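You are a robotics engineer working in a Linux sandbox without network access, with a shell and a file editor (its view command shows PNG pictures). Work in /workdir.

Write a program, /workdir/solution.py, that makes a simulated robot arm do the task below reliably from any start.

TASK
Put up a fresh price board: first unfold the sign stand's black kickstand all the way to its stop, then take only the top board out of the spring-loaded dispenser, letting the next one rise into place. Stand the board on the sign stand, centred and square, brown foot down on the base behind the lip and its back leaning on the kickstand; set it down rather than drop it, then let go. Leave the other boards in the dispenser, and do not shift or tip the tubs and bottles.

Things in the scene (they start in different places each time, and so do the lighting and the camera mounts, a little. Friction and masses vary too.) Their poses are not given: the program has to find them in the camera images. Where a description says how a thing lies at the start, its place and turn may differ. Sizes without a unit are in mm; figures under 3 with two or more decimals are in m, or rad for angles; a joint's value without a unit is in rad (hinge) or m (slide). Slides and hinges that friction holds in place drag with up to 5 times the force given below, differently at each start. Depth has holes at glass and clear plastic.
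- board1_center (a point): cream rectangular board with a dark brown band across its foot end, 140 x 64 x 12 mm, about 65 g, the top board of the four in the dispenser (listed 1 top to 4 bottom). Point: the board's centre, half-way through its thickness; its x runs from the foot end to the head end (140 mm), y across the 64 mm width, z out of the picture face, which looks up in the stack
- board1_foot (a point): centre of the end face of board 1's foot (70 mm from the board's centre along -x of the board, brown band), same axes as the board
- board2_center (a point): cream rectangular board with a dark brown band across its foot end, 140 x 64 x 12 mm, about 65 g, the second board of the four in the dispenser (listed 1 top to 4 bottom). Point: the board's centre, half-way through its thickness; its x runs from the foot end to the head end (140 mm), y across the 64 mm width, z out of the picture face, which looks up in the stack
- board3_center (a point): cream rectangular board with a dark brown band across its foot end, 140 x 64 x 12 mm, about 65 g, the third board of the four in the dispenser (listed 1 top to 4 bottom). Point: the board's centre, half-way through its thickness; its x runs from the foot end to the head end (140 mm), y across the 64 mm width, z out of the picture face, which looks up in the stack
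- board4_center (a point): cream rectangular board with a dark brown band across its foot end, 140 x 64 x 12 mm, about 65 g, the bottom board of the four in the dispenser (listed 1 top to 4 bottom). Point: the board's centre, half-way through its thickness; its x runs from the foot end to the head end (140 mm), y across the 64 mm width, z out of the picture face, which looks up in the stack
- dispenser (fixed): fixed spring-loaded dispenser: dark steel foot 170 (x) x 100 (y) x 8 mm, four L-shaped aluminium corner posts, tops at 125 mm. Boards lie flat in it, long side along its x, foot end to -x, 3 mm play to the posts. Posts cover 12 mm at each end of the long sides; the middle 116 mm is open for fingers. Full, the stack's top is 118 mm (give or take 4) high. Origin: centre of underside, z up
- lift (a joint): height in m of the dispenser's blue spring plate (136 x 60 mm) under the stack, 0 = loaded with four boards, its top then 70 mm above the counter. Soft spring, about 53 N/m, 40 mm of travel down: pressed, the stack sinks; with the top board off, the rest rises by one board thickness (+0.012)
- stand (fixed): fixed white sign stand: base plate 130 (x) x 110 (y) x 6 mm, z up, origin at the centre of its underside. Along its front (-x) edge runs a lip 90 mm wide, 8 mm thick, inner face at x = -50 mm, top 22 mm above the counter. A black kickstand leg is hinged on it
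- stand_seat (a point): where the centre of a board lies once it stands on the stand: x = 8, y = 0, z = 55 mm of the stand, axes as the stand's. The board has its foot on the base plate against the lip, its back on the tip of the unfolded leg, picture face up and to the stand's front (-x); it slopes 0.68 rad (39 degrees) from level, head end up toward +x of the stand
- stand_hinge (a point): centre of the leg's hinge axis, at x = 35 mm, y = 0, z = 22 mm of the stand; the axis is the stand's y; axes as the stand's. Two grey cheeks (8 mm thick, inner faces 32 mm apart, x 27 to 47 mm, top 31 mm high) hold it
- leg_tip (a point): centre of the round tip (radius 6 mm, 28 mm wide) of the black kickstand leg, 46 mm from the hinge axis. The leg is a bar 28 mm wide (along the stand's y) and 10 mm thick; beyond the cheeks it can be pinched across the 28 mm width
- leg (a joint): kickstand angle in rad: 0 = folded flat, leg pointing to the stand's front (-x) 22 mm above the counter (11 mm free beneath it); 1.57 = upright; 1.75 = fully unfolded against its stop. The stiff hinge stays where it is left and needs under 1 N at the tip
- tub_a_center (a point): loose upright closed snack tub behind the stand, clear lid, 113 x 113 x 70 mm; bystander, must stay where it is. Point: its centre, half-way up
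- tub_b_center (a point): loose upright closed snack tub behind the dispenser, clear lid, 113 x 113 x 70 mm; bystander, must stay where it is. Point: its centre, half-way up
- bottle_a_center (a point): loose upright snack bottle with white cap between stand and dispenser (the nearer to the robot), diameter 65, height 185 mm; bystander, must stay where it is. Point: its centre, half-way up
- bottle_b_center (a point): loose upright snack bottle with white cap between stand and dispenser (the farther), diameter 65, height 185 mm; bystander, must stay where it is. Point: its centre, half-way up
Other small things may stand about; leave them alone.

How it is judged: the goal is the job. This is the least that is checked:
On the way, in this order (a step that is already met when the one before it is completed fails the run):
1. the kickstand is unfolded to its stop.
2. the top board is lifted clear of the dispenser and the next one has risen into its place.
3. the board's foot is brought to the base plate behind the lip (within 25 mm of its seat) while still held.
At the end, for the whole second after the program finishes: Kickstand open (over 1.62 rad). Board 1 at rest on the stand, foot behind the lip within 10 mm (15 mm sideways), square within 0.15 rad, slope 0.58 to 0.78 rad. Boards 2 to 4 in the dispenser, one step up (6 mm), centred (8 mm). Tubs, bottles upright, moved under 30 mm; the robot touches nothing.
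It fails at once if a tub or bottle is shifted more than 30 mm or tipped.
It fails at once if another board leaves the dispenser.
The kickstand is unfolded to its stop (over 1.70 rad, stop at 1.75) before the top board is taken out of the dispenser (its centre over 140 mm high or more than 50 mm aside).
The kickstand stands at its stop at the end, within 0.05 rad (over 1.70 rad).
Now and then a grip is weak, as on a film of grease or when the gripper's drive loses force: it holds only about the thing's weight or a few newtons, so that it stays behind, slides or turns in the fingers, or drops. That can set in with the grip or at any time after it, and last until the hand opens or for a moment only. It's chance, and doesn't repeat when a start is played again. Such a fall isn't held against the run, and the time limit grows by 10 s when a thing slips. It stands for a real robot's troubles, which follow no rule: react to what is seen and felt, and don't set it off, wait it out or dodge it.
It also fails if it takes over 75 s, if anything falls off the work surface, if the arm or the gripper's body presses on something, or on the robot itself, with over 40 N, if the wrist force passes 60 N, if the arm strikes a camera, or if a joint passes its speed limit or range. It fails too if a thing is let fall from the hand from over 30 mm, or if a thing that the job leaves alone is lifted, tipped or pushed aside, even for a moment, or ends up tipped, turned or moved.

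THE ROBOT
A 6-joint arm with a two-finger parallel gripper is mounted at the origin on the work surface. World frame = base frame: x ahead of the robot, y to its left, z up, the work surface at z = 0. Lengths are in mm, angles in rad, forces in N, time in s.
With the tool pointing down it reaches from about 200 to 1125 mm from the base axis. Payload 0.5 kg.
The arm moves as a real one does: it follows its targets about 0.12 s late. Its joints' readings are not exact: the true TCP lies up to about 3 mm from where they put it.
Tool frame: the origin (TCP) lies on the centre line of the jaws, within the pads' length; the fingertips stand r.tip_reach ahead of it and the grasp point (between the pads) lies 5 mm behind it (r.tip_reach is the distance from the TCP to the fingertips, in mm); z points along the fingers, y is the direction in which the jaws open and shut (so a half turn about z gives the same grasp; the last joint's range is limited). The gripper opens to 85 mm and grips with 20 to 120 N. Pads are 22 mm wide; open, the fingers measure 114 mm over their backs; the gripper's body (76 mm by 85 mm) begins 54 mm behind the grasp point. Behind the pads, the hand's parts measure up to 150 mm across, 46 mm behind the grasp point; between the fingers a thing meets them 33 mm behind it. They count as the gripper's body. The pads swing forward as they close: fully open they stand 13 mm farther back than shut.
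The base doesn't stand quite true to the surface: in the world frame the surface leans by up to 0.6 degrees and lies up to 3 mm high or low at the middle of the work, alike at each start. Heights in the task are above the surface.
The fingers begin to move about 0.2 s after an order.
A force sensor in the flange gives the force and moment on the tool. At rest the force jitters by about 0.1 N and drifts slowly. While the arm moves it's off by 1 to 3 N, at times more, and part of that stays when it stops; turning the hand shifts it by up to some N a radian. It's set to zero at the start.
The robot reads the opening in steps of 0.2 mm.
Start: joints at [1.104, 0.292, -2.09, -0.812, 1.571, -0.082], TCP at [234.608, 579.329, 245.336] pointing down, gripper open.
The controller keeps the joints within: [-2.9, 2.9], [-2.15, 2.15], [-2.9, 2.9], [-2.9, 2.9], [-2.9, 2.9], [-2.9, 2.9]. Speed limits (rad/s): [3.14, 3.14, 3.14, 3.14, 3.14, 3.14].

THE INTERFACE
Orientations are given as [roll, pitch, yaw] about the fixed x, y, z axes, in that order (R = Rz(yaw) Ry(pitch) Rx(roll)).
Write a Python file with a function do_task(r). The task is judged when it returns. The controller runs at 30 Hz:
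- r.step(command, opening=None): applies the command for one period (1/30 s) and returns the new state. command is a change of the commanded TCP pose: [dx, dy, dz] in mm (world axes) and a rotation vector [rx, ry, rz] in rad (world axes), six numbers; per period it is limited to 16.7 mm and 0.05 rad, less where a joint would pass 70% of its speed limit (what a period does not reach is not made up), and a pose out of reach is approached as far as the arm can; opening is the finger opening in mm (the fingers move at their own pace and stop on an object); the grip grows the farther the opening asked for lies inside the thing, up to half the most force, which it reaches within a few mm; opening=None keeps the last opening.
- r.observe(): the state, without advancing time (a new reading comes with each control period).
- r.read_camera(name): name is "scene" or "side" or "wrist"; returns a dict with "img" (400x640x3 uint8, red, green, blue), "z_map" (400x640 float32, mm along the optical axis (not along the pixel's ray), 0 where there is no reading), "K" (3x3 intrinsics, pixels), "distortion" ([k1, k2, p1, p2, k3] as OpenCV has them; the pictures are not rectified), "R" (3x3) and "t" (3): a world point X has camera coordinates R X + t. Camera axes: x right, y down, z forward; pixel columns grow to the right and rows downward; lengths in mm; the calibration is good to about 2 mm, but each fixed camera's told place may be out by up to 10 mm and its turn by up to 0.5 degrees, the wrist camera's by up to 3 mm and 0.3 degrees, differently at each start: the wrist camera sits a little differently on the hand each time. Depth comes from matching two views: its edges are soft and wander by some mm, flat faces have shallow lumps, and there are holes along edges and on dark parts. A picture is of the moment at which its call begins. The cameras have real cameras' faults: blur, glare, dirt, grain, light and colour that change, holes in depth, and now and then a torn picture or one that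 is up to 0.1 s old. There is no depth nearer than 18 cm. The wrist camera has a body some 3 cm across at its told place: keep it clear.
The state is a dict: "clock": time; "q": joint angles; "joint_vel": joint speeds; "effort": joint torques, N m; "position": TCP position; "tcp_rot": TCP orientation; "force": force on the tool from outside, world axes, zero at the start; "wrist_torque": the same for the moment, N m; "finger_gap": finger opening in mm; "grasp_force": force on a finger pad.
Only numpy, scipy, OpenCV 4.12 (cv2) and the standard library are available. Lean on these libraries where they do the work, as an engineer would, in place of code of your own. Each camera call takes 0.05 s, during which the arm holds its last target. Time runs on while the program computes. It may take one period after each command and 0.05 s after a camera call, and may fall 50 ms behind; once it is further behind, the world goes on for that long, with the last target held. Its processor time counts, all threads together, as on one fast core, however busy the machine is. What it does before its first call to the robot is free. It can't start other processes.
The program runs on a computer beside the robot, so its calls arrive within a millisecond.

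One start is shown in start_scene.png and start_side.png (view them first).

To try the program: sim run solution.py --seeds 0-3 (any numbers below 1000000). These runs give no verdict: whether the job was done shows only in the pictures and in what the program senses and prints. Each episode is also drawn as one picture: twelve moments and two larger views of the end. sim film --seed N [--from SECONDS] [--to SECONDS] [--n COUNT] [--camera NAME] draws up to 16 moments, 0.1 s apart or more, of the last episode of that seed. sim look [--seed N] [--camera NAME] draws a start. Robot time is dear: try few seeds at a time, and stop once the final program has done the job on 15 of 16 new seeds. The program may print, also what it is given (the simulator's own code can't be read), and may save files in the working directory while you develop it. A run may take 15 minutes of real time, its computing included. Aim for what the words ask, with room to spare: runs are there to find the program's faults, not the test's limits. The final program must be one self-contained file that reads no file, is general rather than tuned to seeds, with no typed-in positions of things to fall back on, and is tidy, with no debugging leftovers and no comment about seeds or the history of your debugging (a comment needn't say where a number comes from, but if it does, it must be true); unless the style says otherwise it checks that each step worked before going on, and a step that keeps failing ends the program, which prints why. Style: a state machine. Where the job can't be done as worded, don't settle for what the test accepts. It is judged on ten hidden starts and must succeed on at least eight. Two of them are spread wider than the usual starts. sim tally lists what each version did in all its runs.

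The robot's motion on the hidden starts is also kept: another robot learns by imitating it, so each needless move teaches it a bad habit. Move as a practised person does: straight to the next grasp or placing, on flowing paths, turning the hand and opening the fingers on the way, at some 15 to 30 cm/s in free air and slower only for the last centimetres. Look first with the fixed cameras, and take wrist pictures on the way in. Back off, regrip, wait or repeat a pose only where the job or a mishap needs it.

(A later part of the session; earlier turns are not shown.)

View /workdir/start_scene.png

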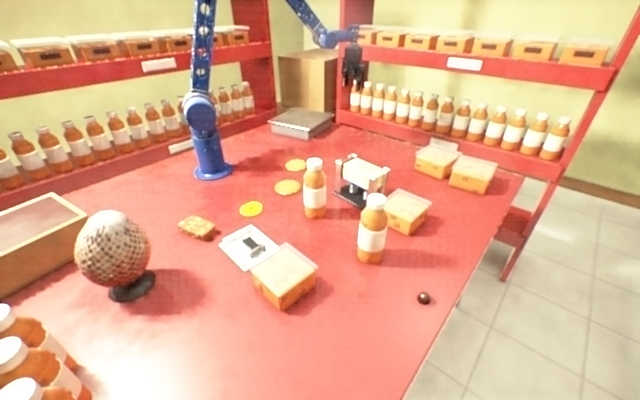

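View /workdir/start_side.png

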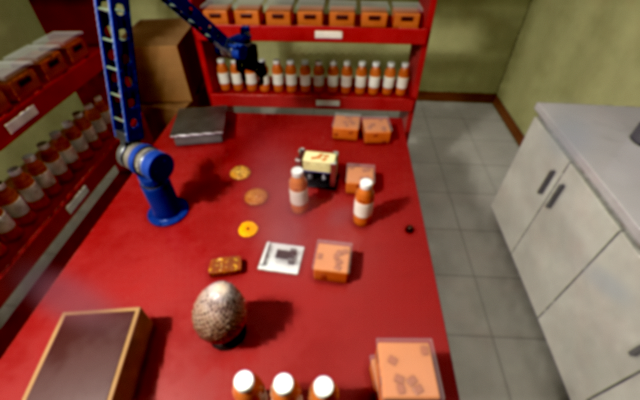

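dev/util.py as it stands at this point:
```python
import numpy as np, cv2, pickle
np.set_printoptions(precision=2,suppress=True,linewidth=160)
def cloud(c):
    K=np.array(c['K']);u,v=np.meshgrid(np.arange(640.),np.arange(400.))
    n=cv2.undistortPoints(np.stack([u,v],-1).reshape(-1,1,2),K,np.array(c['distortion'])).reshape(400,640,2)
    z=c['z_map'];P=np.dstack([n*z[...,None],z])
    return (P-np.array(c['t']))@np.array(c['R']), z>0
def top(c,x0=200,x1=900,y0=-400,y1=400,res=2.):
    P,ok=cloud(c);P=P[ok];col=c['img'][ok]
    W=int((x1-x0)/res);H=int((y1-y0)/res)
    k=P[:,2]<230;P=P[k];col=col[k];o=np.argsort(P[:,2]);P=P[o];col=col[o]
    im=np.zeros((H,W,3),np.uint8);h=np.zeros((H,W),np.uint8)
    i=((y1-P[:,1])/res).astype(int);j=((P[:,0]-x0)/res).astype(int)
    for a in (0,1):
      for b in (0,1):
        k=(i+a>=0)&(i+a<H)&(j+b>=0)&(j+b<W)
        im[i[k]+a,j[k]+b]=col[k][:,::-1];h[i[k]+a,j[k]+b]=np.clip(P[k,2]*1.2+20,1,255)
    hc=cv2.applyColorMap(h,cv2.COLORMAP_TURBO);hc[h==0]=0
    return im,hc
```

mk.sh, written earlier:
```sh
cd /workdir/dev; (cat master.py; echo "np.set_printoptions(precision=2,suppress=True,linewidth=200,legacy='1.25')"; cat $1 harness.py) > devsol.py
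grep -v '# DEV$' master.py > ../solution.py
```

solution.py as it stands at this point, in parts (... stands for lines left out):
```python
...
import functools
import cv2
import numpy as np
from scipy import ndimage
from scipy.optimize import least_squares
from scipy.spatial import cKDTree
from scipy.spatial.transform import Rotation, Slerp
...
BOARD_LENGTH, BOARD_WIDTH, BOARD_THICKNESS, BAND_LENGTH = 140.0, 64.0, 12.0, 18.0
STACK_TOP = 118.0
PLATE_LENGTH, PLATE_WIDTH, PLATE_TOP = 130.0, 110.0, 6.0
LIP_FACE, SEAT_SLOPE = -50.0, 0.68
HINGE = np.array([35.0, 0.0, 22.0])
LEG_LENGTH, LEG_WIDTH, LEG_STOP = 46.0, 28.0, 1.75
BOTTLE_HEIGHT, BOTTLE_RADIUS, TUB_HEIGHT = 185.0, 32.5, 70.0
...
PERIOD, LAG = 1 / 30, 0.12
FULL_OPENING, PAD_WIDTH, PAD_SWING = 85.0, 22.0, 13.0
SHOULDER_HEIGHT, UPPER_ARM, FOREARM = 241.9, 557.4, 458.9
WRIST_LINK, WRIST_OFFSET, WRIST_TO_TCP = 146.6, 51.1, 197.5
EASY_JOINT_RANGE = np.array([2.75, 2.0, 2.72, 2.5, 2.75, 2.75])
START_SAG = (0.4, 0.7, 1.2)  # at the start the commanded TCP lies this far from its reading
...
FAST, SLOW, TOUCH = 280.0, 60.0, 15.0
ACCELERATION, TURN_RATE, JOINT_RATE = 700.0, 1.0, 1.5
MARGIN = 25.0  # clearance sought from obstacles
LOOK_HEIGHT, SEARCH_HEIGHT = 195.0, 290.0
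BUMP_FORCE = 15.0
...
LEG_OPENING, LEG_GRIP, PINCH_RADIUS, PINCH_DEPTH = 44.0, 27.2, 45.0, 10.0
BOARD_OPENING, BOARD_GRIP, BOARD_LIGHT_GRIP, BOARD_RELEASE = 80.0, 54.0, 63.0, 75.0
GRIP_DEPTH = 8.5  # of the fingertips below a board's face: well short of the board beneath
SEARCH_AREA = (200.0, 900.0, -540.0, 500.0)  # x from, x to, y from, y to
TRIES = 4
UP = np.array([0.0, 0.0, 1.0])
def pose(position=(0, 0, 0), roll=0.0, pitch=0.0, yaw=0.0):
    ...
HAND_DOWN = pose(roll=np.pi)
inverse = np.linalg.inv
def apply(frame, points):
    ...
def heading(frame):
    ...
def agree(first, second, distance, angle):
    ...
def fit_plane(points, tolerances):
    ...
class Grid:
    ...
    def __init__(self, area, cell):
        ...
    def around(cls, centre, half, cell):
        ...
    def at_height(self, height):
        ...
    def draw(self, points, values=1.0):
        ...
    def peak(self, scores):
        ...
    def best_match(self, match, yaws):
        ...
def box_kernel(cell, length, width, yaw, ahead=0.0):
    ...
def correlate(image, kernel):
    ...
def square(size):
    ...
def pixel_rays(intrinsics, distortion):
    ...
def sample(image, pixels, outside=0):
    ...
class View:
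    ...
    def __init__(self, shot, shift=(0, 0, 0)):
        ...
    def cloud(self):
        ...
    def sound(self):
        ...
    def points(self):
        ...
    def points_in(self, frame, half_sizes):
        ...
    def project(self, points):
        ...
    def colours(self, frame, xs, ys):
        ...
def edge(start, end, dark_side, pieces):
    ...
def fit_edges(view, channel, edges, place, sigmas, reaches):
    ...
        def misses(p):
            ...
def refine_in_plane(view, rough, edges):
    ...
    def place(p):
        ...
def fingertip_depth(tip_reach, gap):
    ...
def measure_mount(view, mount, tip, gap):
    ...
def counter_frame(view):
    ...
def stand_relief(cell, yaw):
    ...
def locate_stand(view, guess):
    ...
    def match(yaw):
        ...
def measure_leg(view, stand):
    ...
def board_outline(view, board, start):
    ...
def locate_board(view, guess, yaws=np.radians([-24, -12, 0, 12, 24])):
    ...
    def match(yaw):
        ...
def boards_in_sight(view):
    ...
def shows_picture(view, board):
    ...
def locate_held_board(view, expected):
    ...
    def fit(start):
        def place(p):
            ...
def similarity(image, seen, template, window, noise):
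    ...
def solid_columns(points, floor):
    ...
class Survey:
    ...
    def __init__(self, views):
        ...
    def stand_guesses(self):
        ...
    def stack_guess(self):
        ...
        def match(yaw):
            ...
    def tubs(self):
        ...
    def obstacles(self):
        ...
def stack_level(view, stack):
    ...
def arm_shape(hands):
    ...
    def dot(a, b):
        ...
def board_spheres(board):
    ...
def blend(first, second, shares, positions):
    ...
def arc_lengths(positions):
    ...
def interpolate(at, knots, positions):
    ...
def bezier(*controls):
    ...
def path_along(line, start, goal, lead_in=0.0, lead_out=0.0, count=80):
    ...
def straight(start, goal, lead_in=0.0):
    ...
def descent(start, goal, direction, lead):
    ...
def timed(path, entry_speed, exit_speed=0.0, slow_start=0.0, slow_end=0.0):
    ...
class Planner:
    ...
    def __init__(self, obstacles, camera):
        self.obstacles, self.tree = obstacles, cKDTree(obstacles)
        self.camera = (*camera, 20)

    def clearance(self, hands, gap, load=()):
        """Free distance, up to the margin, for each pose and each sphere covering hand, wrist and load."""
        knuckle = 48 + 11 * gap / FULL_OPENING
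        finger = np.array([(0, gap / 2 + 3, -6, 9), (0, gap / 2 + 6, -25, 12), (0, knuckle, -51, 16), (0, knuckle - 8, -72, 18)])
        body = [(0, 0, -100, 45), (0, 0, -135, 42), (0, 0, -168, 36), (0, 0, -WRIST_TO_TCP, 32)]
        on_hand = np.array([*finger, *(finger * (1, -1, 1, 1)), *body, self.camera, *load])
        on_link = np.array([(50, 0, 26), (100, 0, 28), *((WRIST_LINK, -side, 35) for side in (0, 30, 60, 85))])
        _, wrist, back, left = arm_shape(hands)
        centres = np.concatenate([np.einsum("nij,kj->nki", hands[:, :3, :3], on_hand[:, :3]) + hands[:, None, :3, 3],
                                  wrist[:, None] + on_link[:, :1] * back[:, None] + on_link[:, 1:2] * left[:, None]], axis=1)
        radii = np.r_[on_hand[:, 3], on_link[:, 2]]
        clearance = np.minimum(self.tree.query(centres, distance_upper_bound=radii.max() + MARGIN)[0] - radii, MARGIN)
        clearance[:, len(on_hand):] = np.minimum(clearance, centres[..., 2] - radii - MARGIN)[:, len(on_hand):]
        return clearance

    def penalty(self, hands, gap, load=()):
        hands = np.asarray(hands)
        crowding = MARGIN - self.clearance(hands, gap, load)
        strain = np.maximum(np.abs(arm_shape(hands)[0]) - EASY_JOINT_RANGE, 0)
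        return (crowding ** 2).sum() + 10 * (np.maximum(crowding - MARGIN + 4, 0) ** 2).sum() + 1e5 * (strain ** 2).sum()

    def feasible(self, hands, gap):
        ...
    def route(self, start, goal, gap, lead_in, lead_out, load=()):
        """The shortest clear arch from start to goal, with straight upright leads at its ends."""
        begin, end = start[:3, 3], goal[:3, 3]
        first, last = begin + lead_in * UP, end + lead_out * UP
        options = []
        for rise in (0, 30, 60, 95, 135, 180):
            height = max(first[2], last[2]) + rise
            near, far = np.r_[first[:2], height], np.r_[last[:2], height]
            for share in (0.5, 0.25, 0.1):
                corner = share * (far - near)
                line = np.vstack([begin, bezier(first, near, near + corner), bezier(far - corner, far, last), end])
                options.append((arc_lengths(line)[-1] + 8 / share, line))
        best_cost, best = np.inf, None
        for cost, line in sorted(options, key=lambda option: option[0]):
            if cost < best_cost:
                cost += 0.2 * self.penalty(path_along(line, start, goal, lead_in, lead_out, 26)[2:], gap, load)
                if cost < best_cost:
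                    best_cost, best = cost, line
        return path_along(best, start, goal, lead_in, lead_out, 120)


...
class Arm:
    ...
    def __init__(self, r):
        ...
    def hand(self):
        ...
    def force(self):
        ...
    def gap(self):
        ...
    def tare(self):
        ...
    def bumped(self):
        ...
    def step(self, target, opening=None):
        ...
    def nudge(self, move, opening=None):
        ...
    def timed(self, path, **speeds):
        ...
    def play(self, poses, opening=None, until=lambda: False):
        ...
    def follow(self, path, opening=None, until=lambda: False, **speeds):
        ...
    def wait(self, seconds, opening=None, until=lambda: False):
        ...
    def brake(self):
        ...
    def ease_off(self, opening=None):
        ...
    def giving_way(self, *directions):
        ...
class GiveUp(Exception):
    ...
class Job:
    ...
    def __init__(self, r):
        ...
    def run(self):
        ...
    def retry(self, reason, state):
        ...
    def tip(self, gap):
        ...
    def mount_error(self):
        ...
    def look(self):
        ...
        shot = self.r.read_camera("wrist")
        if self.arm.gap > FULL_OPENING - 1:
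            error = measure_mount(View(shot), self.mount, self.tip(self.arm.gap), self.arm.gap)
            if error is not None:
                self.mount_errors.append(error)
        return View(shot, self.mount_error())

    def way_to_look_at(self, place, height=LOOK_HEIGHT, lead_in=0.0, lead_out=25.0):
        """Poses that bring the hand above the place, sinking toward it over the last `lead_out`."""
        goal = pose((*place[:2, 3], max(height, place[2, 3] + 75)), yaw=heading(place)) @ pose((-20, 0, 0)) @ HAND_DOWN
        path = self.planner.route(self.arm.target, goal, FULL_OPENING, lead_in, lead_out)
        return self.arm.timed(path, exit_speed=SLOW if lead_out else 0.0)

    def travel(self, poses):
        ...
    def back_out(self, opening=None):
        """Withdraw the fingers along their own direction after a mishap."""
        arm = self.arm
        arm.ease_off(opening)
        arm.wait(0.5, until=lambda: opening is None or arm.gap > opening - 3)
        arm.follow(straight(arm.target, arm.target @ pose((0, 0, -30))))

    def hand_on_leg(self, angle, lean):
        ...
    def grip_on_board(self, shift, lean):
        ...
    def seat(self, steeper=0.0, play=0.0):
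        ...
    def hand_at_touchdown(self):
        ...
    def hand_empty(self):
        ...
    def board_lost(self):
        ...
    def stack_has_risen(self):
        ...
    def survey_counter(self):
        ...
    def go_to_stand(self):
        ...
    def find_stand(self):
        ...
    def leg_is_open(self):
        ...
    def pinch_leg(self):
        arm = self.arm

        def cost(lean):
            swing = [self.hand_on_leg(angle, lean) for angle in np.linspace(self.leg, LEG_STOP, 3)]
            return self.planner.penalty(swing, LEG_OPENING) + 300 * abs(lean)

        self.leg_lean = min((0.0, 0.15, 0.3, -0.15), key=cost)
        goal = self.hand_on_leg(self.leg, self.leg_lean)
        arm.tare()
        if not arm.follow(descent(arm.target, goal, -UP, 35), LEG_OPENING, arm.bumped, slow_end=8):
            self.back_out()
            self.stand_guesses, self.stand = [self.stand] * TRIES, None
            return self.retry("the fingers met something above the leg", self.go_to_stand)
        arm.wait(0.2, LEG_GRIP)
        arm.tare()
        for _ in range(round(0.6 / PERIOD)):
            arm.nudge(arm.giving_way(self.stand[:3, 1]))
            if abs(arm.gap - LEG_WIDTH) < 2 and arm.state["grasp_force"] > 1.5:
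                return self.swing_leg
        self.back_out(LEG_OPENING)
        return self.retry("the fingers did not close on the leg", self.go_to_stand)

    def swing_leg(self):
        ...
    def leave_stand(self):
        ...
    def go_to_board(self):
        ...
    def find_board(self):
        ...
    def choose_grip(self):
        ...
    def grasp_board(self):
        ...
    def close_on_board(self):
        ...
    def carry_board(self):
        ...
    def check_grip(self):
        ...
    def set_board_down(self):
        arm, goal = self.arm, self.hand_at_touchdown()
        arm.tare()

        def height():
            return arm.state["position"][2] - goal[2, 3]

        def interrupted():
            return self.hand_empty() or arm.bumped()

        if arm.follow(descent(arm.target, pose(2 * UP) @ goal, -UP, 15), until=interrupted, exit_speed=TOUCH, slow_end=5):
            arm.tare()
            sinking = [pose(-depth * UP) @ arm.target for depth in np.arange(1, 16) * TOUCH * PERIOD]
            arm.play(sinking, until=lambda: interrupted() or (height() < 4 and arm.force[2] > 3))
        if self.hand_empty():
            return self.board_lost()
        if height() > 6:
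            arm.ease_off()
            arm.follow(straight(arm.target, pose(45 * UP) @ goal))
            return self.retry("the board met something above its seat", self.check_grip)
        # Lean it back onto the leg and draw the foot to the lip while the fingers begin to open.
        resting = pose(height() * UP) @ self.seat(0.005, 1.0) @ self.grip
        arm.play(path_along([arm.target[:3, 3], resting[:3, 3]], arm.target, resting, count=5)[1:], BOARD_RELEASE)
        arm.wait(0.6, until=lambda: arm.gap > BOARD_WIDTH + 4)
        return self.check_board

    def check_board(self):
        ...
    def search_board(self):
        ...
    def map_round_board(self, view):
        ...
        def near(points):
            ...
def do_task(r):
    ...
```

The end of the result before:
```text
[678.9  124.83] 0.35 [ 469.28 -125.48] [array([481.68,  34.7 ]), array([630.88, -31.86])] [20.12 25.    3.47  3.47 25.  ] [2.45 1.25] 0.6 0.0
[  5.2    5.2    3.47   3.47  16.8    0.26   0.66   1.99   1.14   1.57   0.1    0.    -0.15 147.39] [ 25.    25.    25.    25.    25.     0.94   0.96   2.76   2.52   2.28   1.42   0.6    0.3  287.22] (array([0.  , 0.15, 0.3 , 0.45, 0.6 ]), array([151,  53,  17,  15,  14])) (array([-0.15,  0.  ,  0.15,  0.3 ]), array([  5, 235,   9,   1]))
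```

```bash
cd /workdir/dev; sh mk.sh; python3 -c "
from util import *
im=np.full((600,1800,3),255,np.uint8)
for k,n in enumerate((89871,67192)):
    log,pics=pickle.load(open(f'run_{n}.pkl','rb'))
    t=np.array([s['clock'] for c,o,s in log]);P=np.array([s['position'] for c,o,s in log]);v=np.linalg.norm(np.gradient(P,t,axis=0),axis=1);g=np.array([s['finger_gap'] for c,o,s in log])
    for y,c in((v,(0,0,255)),(P[:,2],(255,0,0)),(g,(0,160,0))): cv2.polylines(im,[np.c_[t*110,295+300*k-y*.9].astype(np.int32)],False,c,2)
cv2.imwrite('b.png',im)"; cd ..; grep -n -E "DBG|DEV|seed" solution.py; awk 'length>120{print FILENAME": "FNR": "length}' solution.py; python3 -m pyflakes solution.py 2>&1 | head; for n in $(grep -oE "\b[A-Z][A-Z_]{2,}\b" solution.py | sort | uniq -c | awk '$1==1{print $2}'); do echo once $n; done; wc -l solution.py
```

View /workdir/dev/b.png

```text
solution.py: 283: 125
solution.py: 343: 125
solution.py: 443: 128
solution.py: 538: 123
solution.py: 629: 129
solution.py: 635: 125
solution.py: 645: 121
solution.py: 941: 128
solution.py: 974: 131
solution.py: 1009: 135
solution.py: 1046: 122
solution.py: 1082: 121
once BORDER_CONSTANT
once INTER_LINEAR
once MORPH_CLOSE
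once MORPH_GRADIENT
once MORPH_OPEN
1121 solution.py
```

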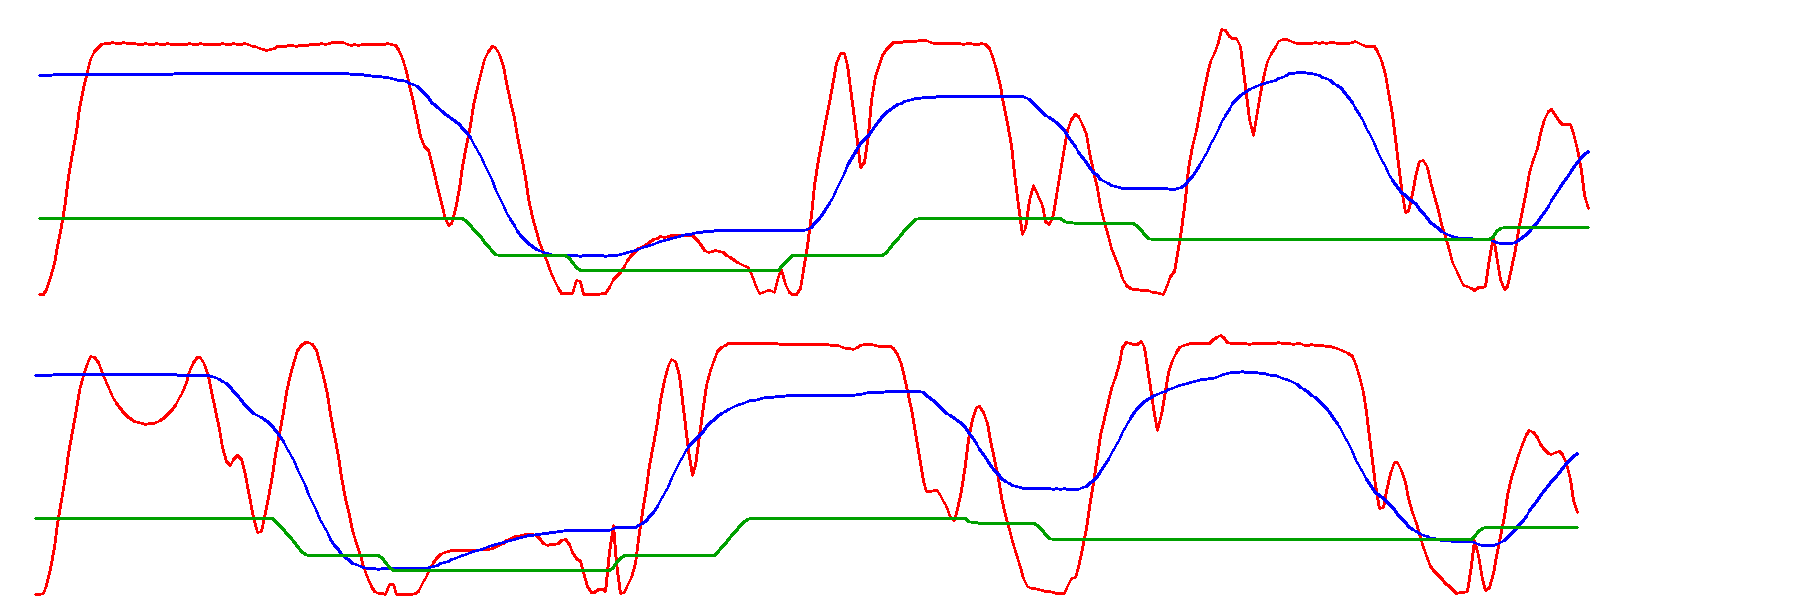

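```bash
cd /workdir/dev; python3 -c "
from util import *
for n in (89871,67192,39437,29101):
    log,pics=pickle.load(open(f'run_{n}.pkl','rb'))
    i=[k for k,(c,o,s) in enumerate(log) if o==75][0];f0=log[i-14][2]['force']
    print(n)
    for c,o,s in log[i-2:i+13:1]: print('  ',c[:3],s['position']-log[i][2]['position'],(s['force']-f0).round(1),round(s['finger_gap']),round(s['tcp_rot'][1],3))
" | head -34;  cd ..; for l in 283 343 443 538 629 635 645 941 974 1009 1046 1082; do sed -n ${l}p solution.py; done
```

```text
89871
   [ 0.   0.  -0.5] [-0.38 -0.06  0.47] [-1.6  0.8  0.6] 62 -0.711
   [ 0.   0.  -0.5] [-0.17 -0.03  0.25] [-1.9  1.1  1.4] 62 -0.712
   [-0.23 -0.05  0.33] [0. 0. 0.] [-1.9  1.9  2.8] 62 -0.713
   [-0.23 -0.05  0.33] [ 0.14 -0.04 -0.16] [-1.5  1.4  3.1] 62 -0.714
   [-0.23 -0.05  0.33] [ 0.14 -0.19 -0.21] [-1.4  1.8  5.4] 62 -0.713
   [-0.23 -0.05  0.33] [ 0.08 -0.43 -0.58] [-3.7  1.7 14.7] 62 -0.711
   [0. 0. 0.] [ 0.05 -0.57 -0.63] [-3.6  3.3 15.7] 62 -0.706
   [0. 0. 0.] [-0.14 -0.99 -0.73] [-3.3  2.1 15. ] 62 -0.7
   [0. 0. 0.] [-1.1  -2.12 -2.51] [-1.  -1.  -1.1] 66 -0.688
   [0. 0. 0.] [-1.85 -2.44 -4.41] [-1.6 -0.2 -1.5] 70 -0.68
   [-0.19 -0.04  0.7 ] [-2.21 -2.49 -5.18] [-2.4  0.2 -0.6] 74 -0.677
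   [-0.22 -0.04  0.82] [-2.25 -2.65 -5.46] [-1.8  0.4 -0.9] 75 -0.676
   [-0.49 -0.1   1.87] [-2.38 -2.71 -5.5 ] [-2.2  0.5 -1.3] 75 -0.674
   [-0.69 -0.14  2.6 ] [-2.28 -2.82 -4.89] [-2.1  0.4 -1.6] 75 -0.674
   [-0.88 -0.18  3.34] [-2.07 -3.01 -3.58] [-1.5 -0.1 -1.8] 75 -0.674
67192
   [ 0.   0.  -0.5] [-0.41 -0.04  0.49] [-0.3 -0.3  2.6] 62 -0.718
   [ 0.   0.  -0.5] [-0.2  -0.01  0.25] [-0.7 -0.5  4.1] 62 -0.72
   [-0.23 -0.03  0.38] [0. 0. 0.] [-0.2 -0.8  5.6] 62 -0.721
   [-0.23 -0.03  0.38] [ 0.04  0.03 -0.05] [-2.7 -1.5  8.7] 62 -0.722
   [-0.23 -0.03  0.38] [ 0.04  0.01 -0.1 ] [-3.2 -1.4 12.2] 62 -0.721
   [-0.23 -0.03  0.38] [ 0.07  0.01 -0.21] [-4.4 -2.6 18.9] 62 -0.719
   [0. 0. 0.] [ 0.12  0.11 -0.22] [-4.9 -4.7 19.6] 62 -0.714
   [0. 0. 0.] [ 0.12  0.23 -0.21] [-5.6 -5.4 18.1] 62 -0.709
   [0. 0. 0.] [-0.55  1.5  -1.8 ] [-0.9  0.6  0.4] 66 -0.698
   [0. 0. 0.] [-1.26  1.69 -3.73] [-0.3 -1.9  1. ] 70 -0.689
   [-0.18 -0.02  0.68] [-1.58  1.75 -4.56] [-1.2 -1.   1.2] 74 -0.686
   [-0.2  -0.02  0.75] [-1.58  1.85 -4.79] [-0.8 -1.1  1.6] 75 -0.684
   [-0.48 -0.06  1.78] [-1.7   1.96 -4.76] [-1.  -0.7  1.2] 75 -0.683
   [-0.66 -0.08  2.46] [-1.8   1.92 -4.28] [-0.6 -1.2  0.8] 75 -0.682
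   [-0.86 -0.1   3.18] [-2.11  1.76 -3.26] [-0.  -0.8  0.9] 75 -0.681
39437
   [ 0.   0.  -0.5] [-0.25  0.24  0.49] [1.  1.4 2.8] 62 -0.712
    rough, score = grid.best_match(match, heading(guess) + np.radians(np.add.outer([0, 90, 180, 270], [-15, 0, 15]).ravel()))
    head, foot = (np.median(view.colours(rough, end * np.arange(57, 66, 4), np.arange(-20, 21, 8))[:, 1]) for end in (1, -1))
            tops = np.maximum(tops, np.interp(radius, (18, 22, BOTTLE_RADIUS - 2, BOTTLE_RADIUS), (BOTTLE_HEIGHT, 155, 130, 0)))
    elbow = np.arccos(np.clip((reach ** 2 + rise ** 2 - UPPER_ARM ** 2 - FOREARM ** 2) / (2 * UPPER_ARM * FOREARM), -1, 1))
        finger = np.array([(0, gap / 2 + 3, -6, 9), (0, gap / 2 + 6, -25, 12), (0, knuckle, -51, 16), (0, knuckle - 8, -72, 18)])
                                  wrist[:, None] + on_link[:, :1] * back[:, None] + on_link[:, 1:2] * left[:, None]], axis=1)
        return (crowding ** 2).sum() + 10 * (np.maximum(crowding - MARGIN + 4, 0) ** 2).sum() + 1e5 * (strain ** 2).sum()
            return self.retry("the kickstand is not seen at its stop", self.go_to_stand if self.leg is None else self.pinch_leg)
                if in_dispenser or (here.feasible(picking, BOARD_OPENING) and self.planner.feasible([seat @ grip], BOARD_RELEASE)):
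            poses = arm.play(poses, until=lambda: self.hand_empty() or np.linalg.norm(arm.state["position"] - self.stack[:3, 3]) > 110)
        if arm.follow(descent(arm.target, pose(2 * UP) @ goal, -UP, 15), until=interrupted, exit_speed=TOUCH, slow_end=5):
        spots = [(self.lost_at @ pose((x, y, 0)), SEARCH_HEIGHT) for x, y in ((0, 0), (-90, 130), (-90, -130), (130, 0))]
```

```bash
cd /workdir/dev; python3 - <<'E'
s=open('master.py').read()
def rep(a,b):
    global s
    assert s.count(a)==1,(s.count(a),a)
    s=s.replace(a,b)
rep("        # Lean it back onto the leg and draw the foot to the lip while the fingers begin to open.\n        resting = pose(height() * UP)","        # While the fingers begin to open: ease the foot's load, draw it to the lip and lean the board onto the leg.\n        resting = pose((height() + 2) * UP)")
rep("height = max(first[2], last[2]) + rise","height = max(first[2], last[2] + 0.7 * lead_out) + rise")
rep("lead_in=0.0, lead_out=25.0):","lead_in=0.0, lead_out=20.0):")
rep("    rough, score = grid.best_match(match, heading(guess) + np.radians(np.add.outer([0, 90, 180, 270], [-15, 0, 15]).ravel()))",
"    turns = np.radians(np.add.outer([0, 90, 180, 270], [-15, 0, 15]).ravel())\n    rough, score = grid.best_match(match, heading(guess) + turns)")
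rep("np.arange(-20, 21, 8))[:, 1]) for end in (1, -1))","np.arange(-20, 21, 8))[:, 1])\n                  for end in (1, -1))")
rep("            tops = np.maximum(tops, np.interp(radius, (18, 22, BOTTLE_RADIUS - 2, BOTTLE_RADIUS), (BOTTLE_HEIGHT, 155, 130, 0)))",
"            bottle = np.interp(radius, (18, 22, BOTTLE_RADIUS - 2, BOTTLE_RADIUS), (BOTTLE_HEIGHT, 155, 130, 0))\n            tops = np.maximum(tops, bottle)")
rep("    elbow = np.arccos(np.clip((reach ** 2 + rise ** 2 - UPPER_ARM ** 2 - FOREARM ** 2) / (2 * UPPER_ARM * FOREARM), -1, 1))",
"    cosine = (reach ** 2 + rise ** 2 - UPPER_ARM ** 2 - FOREARM ** 2) / (2 * UPPER_ARM * FOREARM)\n    elbow = np.arccos(np.clip(cosine, -1, 1))")
rep("(0, gap / 2 + 6, -25, 12), (0, knuckle, -51, 16)","(0, gap / 2 + 6, -25, 12),\n                           (0, knuckle, -51, 16)")
rep('''        centres = np.concatenate([np.einsum("nij,kj->nki", hands[:, :3, :3], on_hand[:, :3]) + hands[:, None, :3, 3],
                                  wrist[:, None] + on_link[:, :1] * back[:, None] + on_link[:, 1:2] * left[:, None]], axis=1)
''','''        hand_centres = np.einsum("nij,kj->nki", hands[:, :3, :3], on_hand[:, :3]) + hands[:, None, :3, 3]
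        link_centres = wrist[:, None] + on_link[:, :1] * back[:, None] + on_link[:, 1:2] * left[:, None]
        centres = np.concatenate([hand_centres, link_centres], axis=1)
''')
rep("        clearance[:, len(on_hand):] = np.minimum(clearance, centres[..., 2] - radii - MARGIN)[:, len(on_hand):]\n",
"        above_low_things = link_centres[..., 2] - on_link[:, 2] - MARGIN\n        clearance[:, len(on_hand):] = np.minimum(clearance[:, len(on_hand):], above_low_things)\n")
rep('''        crowding = MARGIN - self.clearance(hands, gap, load)
''','''        clearance = self.clearance(hands, gap, load)
        crowding, grazing = MARGIN - clearance, np.maximum(4 - clearance, 0)
''')
rep("10 * (np.maximum(crowding - MARGIN + 4, 0) ** 2).sum()","10 * (grazing ** 2).sum()")
rep('''            return self.retry("the kickstand is not seen at its stop", self.go_to_stand if self.leg is None else self.pinch_leg)''',
'''            again = self.go_to_stand if self.leg is None else self.pinch_leg
            return self.retry("the kickstand is not seen at its stop", again)''')
rep("(here.feasible(picking, BOARD_OPENING) and self.planner","(here.feasible(picking, BOARD_OPENING)\n                                    and self.planner")
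rep('''        arm = self.arm
        path = self.planner.route(arm.target, pose(45''','''        arm = self.arm

        def clear_of_stack():
            return np.linalg.norm(arm.state["position"] - self.stack[:3, 3]) > 110

        path = self.planner.route(arm.target, pose(45''')
rep('''self.hand_empty() or np.linalg.norm(arm.state["position"] - self.stack[:3, 3]) > 110)''',"self.hand_empty() or clear_of_stack())")
rep("        if arm.follow(descent(arm.target, pose(2 * UP) @ goal, -UP, 15), until","        path = descent(arm.target, pose(2 * UP) @ goal, -UP, 15)\n        if arm.follow(path, until")
rep("        spots = [(self.lost_at @ pose((x, y, 0)), SEARCH_HEIGHT) for x, y in ((0, 0), (-90, 130), (-90, -130), (130, 0))]",
"        offsets = (0, 0, 0), (-90, 130, 0), (-90, -130, 0), (130, 0, 0)\n        spots = [(self.lost_at @ pose(offset), SEARCH_HEIGHT) for offset in offsets]")
rep("        self.obstacles, self.tree = obstacles, cKDTree(obstacles)\n","        self.obstacles, self.tree = obstacles, cKDTree(obstacles)\n")
open('master.py','w').write(s)
E
sh mk.sh; python3 t10.py; cd ..; sim run dev/devsol.py --seeds 18-19 | sed 's/peaks.*limit)://' | grep -E "^seed.*ran|wrist_N|Trying|Stopped|FINAL|grip \[|lean|touch|moved|swing'|leg [0-9N]|Error|log|held|stands" | cut -c1-150; cd dev;  python3 -c "
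from util import *
for n in (37556,37141):
    log,pics=pickle.load(open(f'run_{n}.pkl','rb'))
    i=[k for k,(c,o,s) in enumerate(log) if o==75][0];f0=log[i-14][2]['force']
    print([(round((s['position']-log[i][2]['position'])[2],1).item(),(s['force']-f0)[2].round().item()) for c,o,s in log[i-2:i+11]])
"
```

```text
[678.9  124.83] 0.35 [ 469.28 -125.48] [array([481.68,  34.7 ]), array([630.88, -31.86])] [20.12 25.    3.47  3.47 25.  ] [2.45 1.25] 0.6 0.0
[  5.2    5.2    3.47   3.47  16.8    0.26   0.66   1.98   1.14   1.57   0.1    0.    -0.15 156.72] [ 25.    25.    25.    25.    25.     0.94   0.96   2.76   2.52   2.28   1.42   0.6    0.3  296.99] (array([0.  , 0.15, 0.3 , 0.45, 0.6 ]), array([151,  53,  17,  15,  14])) (array([-0.15,  0.  ,  0.15,  0.3 ]), array([  5, 235,   9,   1]))
seed 18: ran (15.47 s, 0.16 s of it while the program computed)
   {'wrist_N': 18.94, 'joint_speed': 0.47}
      lean 0.0 25.0
    5.72 leave_stand {'swing': [1.77, 4.6, 11.3], 'rad': 15.0}
      leg 1.749999999999999
      grip [90.   0.   0.3] 25.0
    12.07 set_board_down {'held': [-0.57, 0.32, -1.85, 0.01], 'ncc': 0.9}
      touch 1.0 [-1.36 -1.31  8.33] [0.11 0.25 1.03]
      FINAL [ 0.19 -1.09  0.2 ] [-0.  0. -0.] {'score': 0.92044646, 'found': 0.8461538461538461, 'par': array([-1.81,  0.91, -0.  ])}
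    The board stands on the stand.
    log 37556
seed 19: ran (15.73 s, 0.18 s of it while the program computed)
   {'wrist_N': 24.32, 'joint_speed': 0.46}
      lean 0.0 25.0
    5.42 leave_stand {'swing': [1.79, 4.3, 14.5], 'rad': 26.0}
      leg 1.7399999999999989
      grip [0. 0. 0.] 25.0
    12.37 set_board_down {'held': [-0.37, 0.09, -1.4, 0.01], 'ncc': 0.99}
      touch 1.3 [ 0.37 -0.02  3.9 ] [-0.12  0.49  1.32]
      FINAL [-0.06  1.9   0.27] [ 0.  0. -0.] {'score': 0.92919636, 'found': 0.7692307692307693, 'par': array([-2.06, -0.1 , -0.  ])}
    The board stands on the stand.
    log 37141
[(0.3, 3.0), (0.1, 9.0), (0.0, 12.0), (-0.0, 13.0), (-0.2, 20.0), (-0.3, 22.0), (-0.5, 20.0), (-0.6, 15.0), (-1.6, 1.0), (-2.2, 1.0), (-2.2, 2.0), (-2.2, 1.0), (-2.0, 1.0)]
[(0.3, 3.0), (0.1, 4.0), (0.0, 8.0), (-0.0, 9.0), (-0.1, 14.0), (-0.2, 18.0), (-0.2, 17.0), (-0.1, 14.0), (-1.3, 0.0), (-2.4, 1.0), (-2.7, 2.0), (-2.8, 2.0), (-2.7, 1.0)]
```

```bash
cd /workdir; awk 'length>120' solution.py; sim run solution.py --seeds 100-115 | sed 's/peaks.*limit)://' | grep -v "printed:" | tee dev/final.txt
```

```text
seed 100: ran (16.57 s, 0.16 s of it while the program computed)
   {'wrist_N': 21.68, 'joint_speed': 0.47}
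    The board stands on the stand.
seed 101: ran (15.06 s, 0.14 s of it while the program computed)
   {'wrist_N': 20.42, 'joint_speed': 0.46}
    The board stands on the stand.
seed 102: ran (16.37 s, 0.16 s of it while the program computed)
   {'wrist_N': 19.47, 'joint_speed': 0.4}
    The board stands on the stand.
seed 103: ran (16.42 s, 0.17 s of it while the program computed)
   {'wrist_N': 18.24, 'joint_speed': 0.46}
    The board stands on the stand.
seed 104: ran (14.97 s, 0.19 s of it while the program computed)
   {'wrist_N': 23.14, 'joint_speed': 0.47}
    The board stands on the stand.
seed 105: ran (17.57 s, 0.19 s of it while the program computed)
   {'wrist_N': 21.42, 'joint_speed': 0.47}
    The board stands on the stand.
seed 106: ran (15.67 s, 0.16 s of it while the program computed)
   {'wrist_N': 17.3, 'joint_speed': 0.47}
    The board stands on the stand.
seed 107: ran (16.08 s, 0.17 s of it while the program computed)
   {'wrist_N': 19.65, 'joint_speed': 0.47}
    The board stands on the stand.
seed 108: ran (16.79 s, 0.17 s of it while the program computed)
   {'wrist_N': 19.01, 'joint_speed': 0.45}
    The board stands on the stand.
seed 109: ran (14.66 s, 0.17 s of it while the program computed)
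   {'wrist_N': 25.37, 'joint_speed': 0.46}
    The board stands on the stand.
seed 110: ran (14.36 s, 0.17 s of it while the program computed)
   {'wrist_N': 23.5, 'joint_speed': 0.46}
    The board stands on the stand.
seed 111: ran (16.39 s, 0.17 s of it while the program computed)
   {'wrist_N': 17.67, 'joint_speed': 0.47}
    The board stands on the stand.
seed 112: ran (16.53 s, 0.15 s of it while the program computed)
   {'wrist_N': 19.8, 'joint_speed': 0.47}
    The board stands on the stand.
seed 113: ran (15.35 s, 0.17 s of it while the program computed)
   {'wrist_N': 21.93, 'joint_speed': 0.47}
    The board stands on the stand.
seed 114: ran (14.27 s, 0.16 s of it while the program computed)
   {'wrist_N': 21.1, 'joint_speed': 0.46}
    The board stands on the stand.
seed 115: ran (15.28 s, 0.13 s of it while the program computed)
   {'wrist_N': 24.03, 'joint_speed': 0.45}
    The board stands on the stand.
seed 100 drawn, picture: /workdir/pics/film_83_100.png
seed 101 drawn, picture: /workdir/pics/film_83_101.png
seed 102 drawn, picture: /workdir/pics/film_83_102.png
seed 103 drawn, picture: /workdir/pics/film_83_103.png
seed 104 drawn, picture: /workdir/pics/film_83_104.png
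seed 105 drawn, picture: /workdir/pics/film_83_105.png
seed 106 drawn, picture: /workdir/pics/film_83_106.png
seed 107 drawn, picture: /workdir/pics/film_83_107.png
seed 108 drawn, picture: /workdir/pics/film_83_108.png
seed 109 drawn, picture: /workdir/pics/film_83_109.png
seed 110 drawn, picture: /workdir/pics/film_83_110.png
seed 111 drawn, picture: /workdir/pics/film_83_111.png
seed 112 drawn, picture: /workdir/pics/film_83_112.png
seed 113 drawn, picture: /workdir/pics/film_83_113.png
seed 114 drawn, picture: /workdir/pics/film_83_114.png
seed 115 drawn, picture: /workdir/pics/film_83_115.png
16 run
```

```bash
cd /workdir; python3 -c "
import cv2,numpy as np
A=[];D=[]
for s in range(100,116):
    im=cv2.imread(f'pics/film_83_{s}.png');A.append(np.hstack([cv2.resize(im[720:1080,180:500],(200,225)),cv2.resize(im[790:1050,780:1060],(270,225))]))
    a,b=im[0:225,0:300],im[450:675,900:1200];D.append(cv2.resize(np.hstack([a,cv2.addWeighted(cv2.absdiff(a,b),3,a,.15,0)])[40:200],None,fx=.8,fy=.8*1.3))
cv2.imwrite('dev/b.png',np.vstack([np.hstack(A[i:i+4]) for i in range(0,16,4)]));cv2.imwrite('dev/c.png',np.vstack([np.hstack(D[i:i+4]) for i in range(0,16,4)]))"; sim tally | tail -20
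```

View /workdir/dev/b.png

View /workdir/dev/c.png

```text
versions 1-1: 6 runs
version 2, dev/probe0.py: 14 runs, on seeds 6-19; peak wrist force 0 N, highest fall 0 mm, largest shift of a thing to be left alone 0 mm
version 3, dev/probe1.py: 8 runs, on seeds 0-7; peak wrist force 1 N, highest fall 0 mm, largest shift of a thing to be left alone 0 mm
version 4, dev/touch.py: 4 runs, on seeds 0-3; peak wrist force 25 N, highest fall 0 mm, largest shift of a thing to be left alone 0 mm
version 5, dev/devsol.py: 2 runs, on seeds 0-1; peak wrist force 55 N, highest fall 0 mm, largest shift of a thing to be left alone 0 mm
version 6, dev/devsol.py: 2 runs, on seeds 0-1; peak wrist force 24 N, highest fall 0 mm, largest shift of a thing to be left alone 0 mm
version 7, dev/devsol.py: 4 runs, on seeds 1-2,4-5; peak wrist force 24 N, highest fall 0 mm, largest shift of a thing to be left alone 0 mm
version 8, dev/devsol.py: 4 runs, on seeds 1-2,4-5; peak wrist force 24 N, highest fall 92 mm, largest shift of a thing to be left alone 0 mm
version 9, dev/devsol.py: 12 runs, on seeds 6-17; peak wrist force 25 N, highest fall 0 mm, largest shift of a thing to be left alone 0 mm
version 10, dev/devsol.py: 4 runs, on seeds 6-9; peak wrist force 28 N, highest fall 0 mm, largest shift of a thing to be left alone 0 mm
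version 11, dev/devsol.py: 5 runs, on seeds 0,3,6,11,15; peak wrist force 26 N, highest fall 150 mm, largest shift of a thing to be left alone 0 mm
version 12, dev/devsol.py: 2 runs, on seeds 18-19; peak wrist force 24 N, highest fall 0 mm, largest shift of a thing to be left alone 0 mm
version 13, solution.py as it stands: 16 runs, on seeds 100-115; peak wrist force 25 N, highest fall 0 mm, largest shift of a thing to be left alone 0 mm
```

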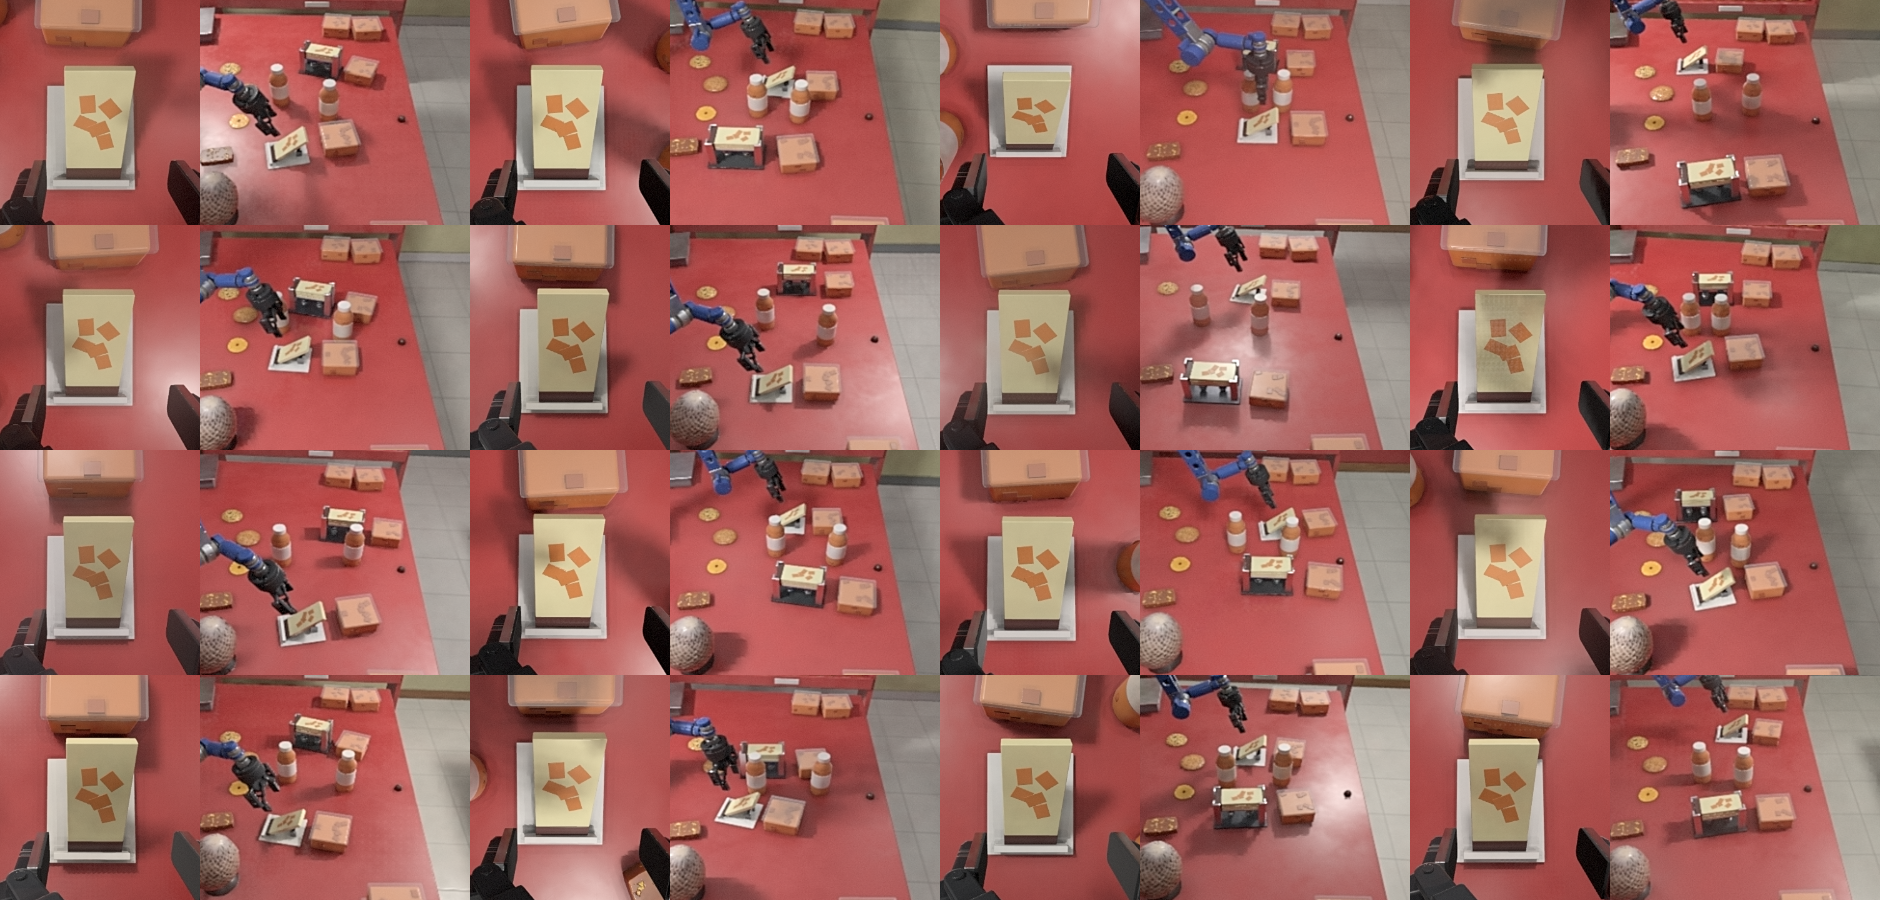

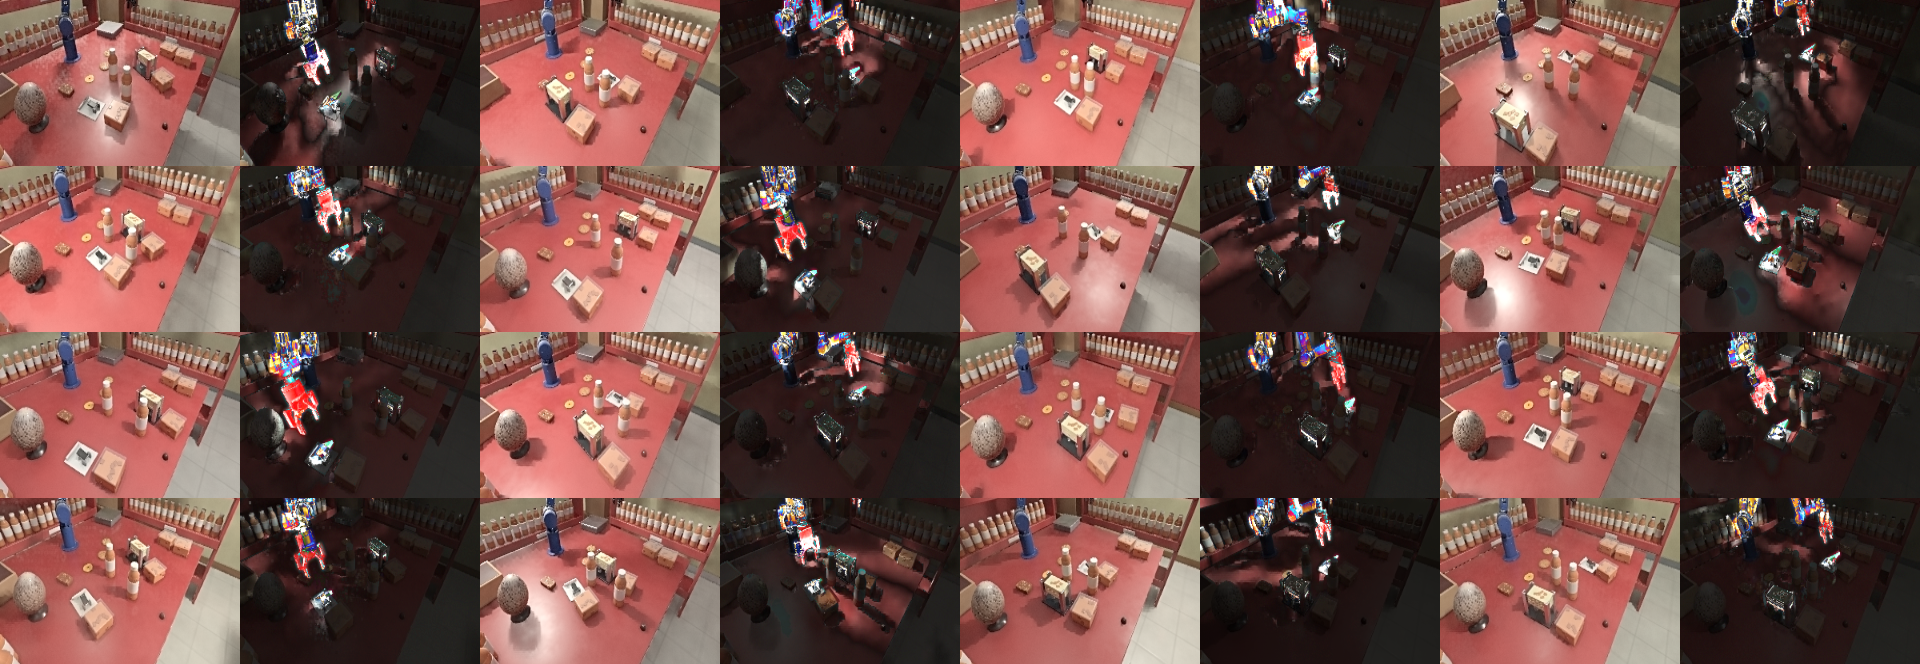

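```bash
cd /workdir/dev; cat > t11.py <<'E'
import sys;sys.path.insert(0,'..')
import pickle,numpy as np
from solution import *
def replay(n,pick,lost,taken):
    log,pics=pickle.load(open(f'run_{n}.pkl','rb'));W=[(c,s) for k,c,s in pics if k=='wrist']
    class R:
        tip_reach=14;st=dict(W[0][1]);shot=W[0][0]
        def observe(s):return s.st
        def step(s,c,o=None):
            s.st=dict(s.st,position=s.st['position']+c[:3],finger_gap=o or s.st['finger_gap']);return s.st
        def read_camera(s,k):return s.shot if k=='wrist' else [c for kk,c,_ in pics if kk==k][0]
    r=R();j=Job(r);j.survey_counter();r.shot=W[1][0];j.stand=locate_stand(j.look(),j.stand_guesses[0]);r.shot=W[3][0];j.find_board()
    r.shot=[c for c,s in W if s['clock']>pick][0];j.board_taken=taken;j.lost_at=pose(j.stack[:3,3]+lost);j.arm.target=j.lost_at@HAND_DOWN
    try: nxt=j.search_board();print(n,nxt.__name__,j.board[:3,3].round(),j.choose_grip()[:3,3].round())
    except GiveUp as e: print(n,'gave up:',e)
replay(57331,11,(0,0,25),False);replay(57331,11,(0,0,115),True);replay(21102,15,(90,-480,120),True);replay(46230,12.5,(30,-260,160),True)
E
python3 t11.py; cd ..; rm -rf __pycache__; head -12 solution.py
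```

```text
57331 find_board [ 595. -310.  120.] [1. 0. 1.]
57331 find_board [ 595. -310.  120.] [1. 0. 1.]
21102 go_to_board [ 573. -217.   14.] [ 0.  0. -1.]
46230 gave up: the board fell face down, and this program cannot turn it over
"""Put up a fresh price board: unfold the kickstand, take the top board, stand it on the stand.

The fixed cameras give rough places and the obstacles. The wrist camera, its mount corrected by the
sight of its own finger pads, gives exact poses on the way in. `Job` is the state machine.
Lengths are in mm, angles in rad, forces in N; frames are 4x4 transforms.
"""
import functools

import cv2
import numpy as np
from scipy import ndimage
from scipy.optimize import least_squares
```

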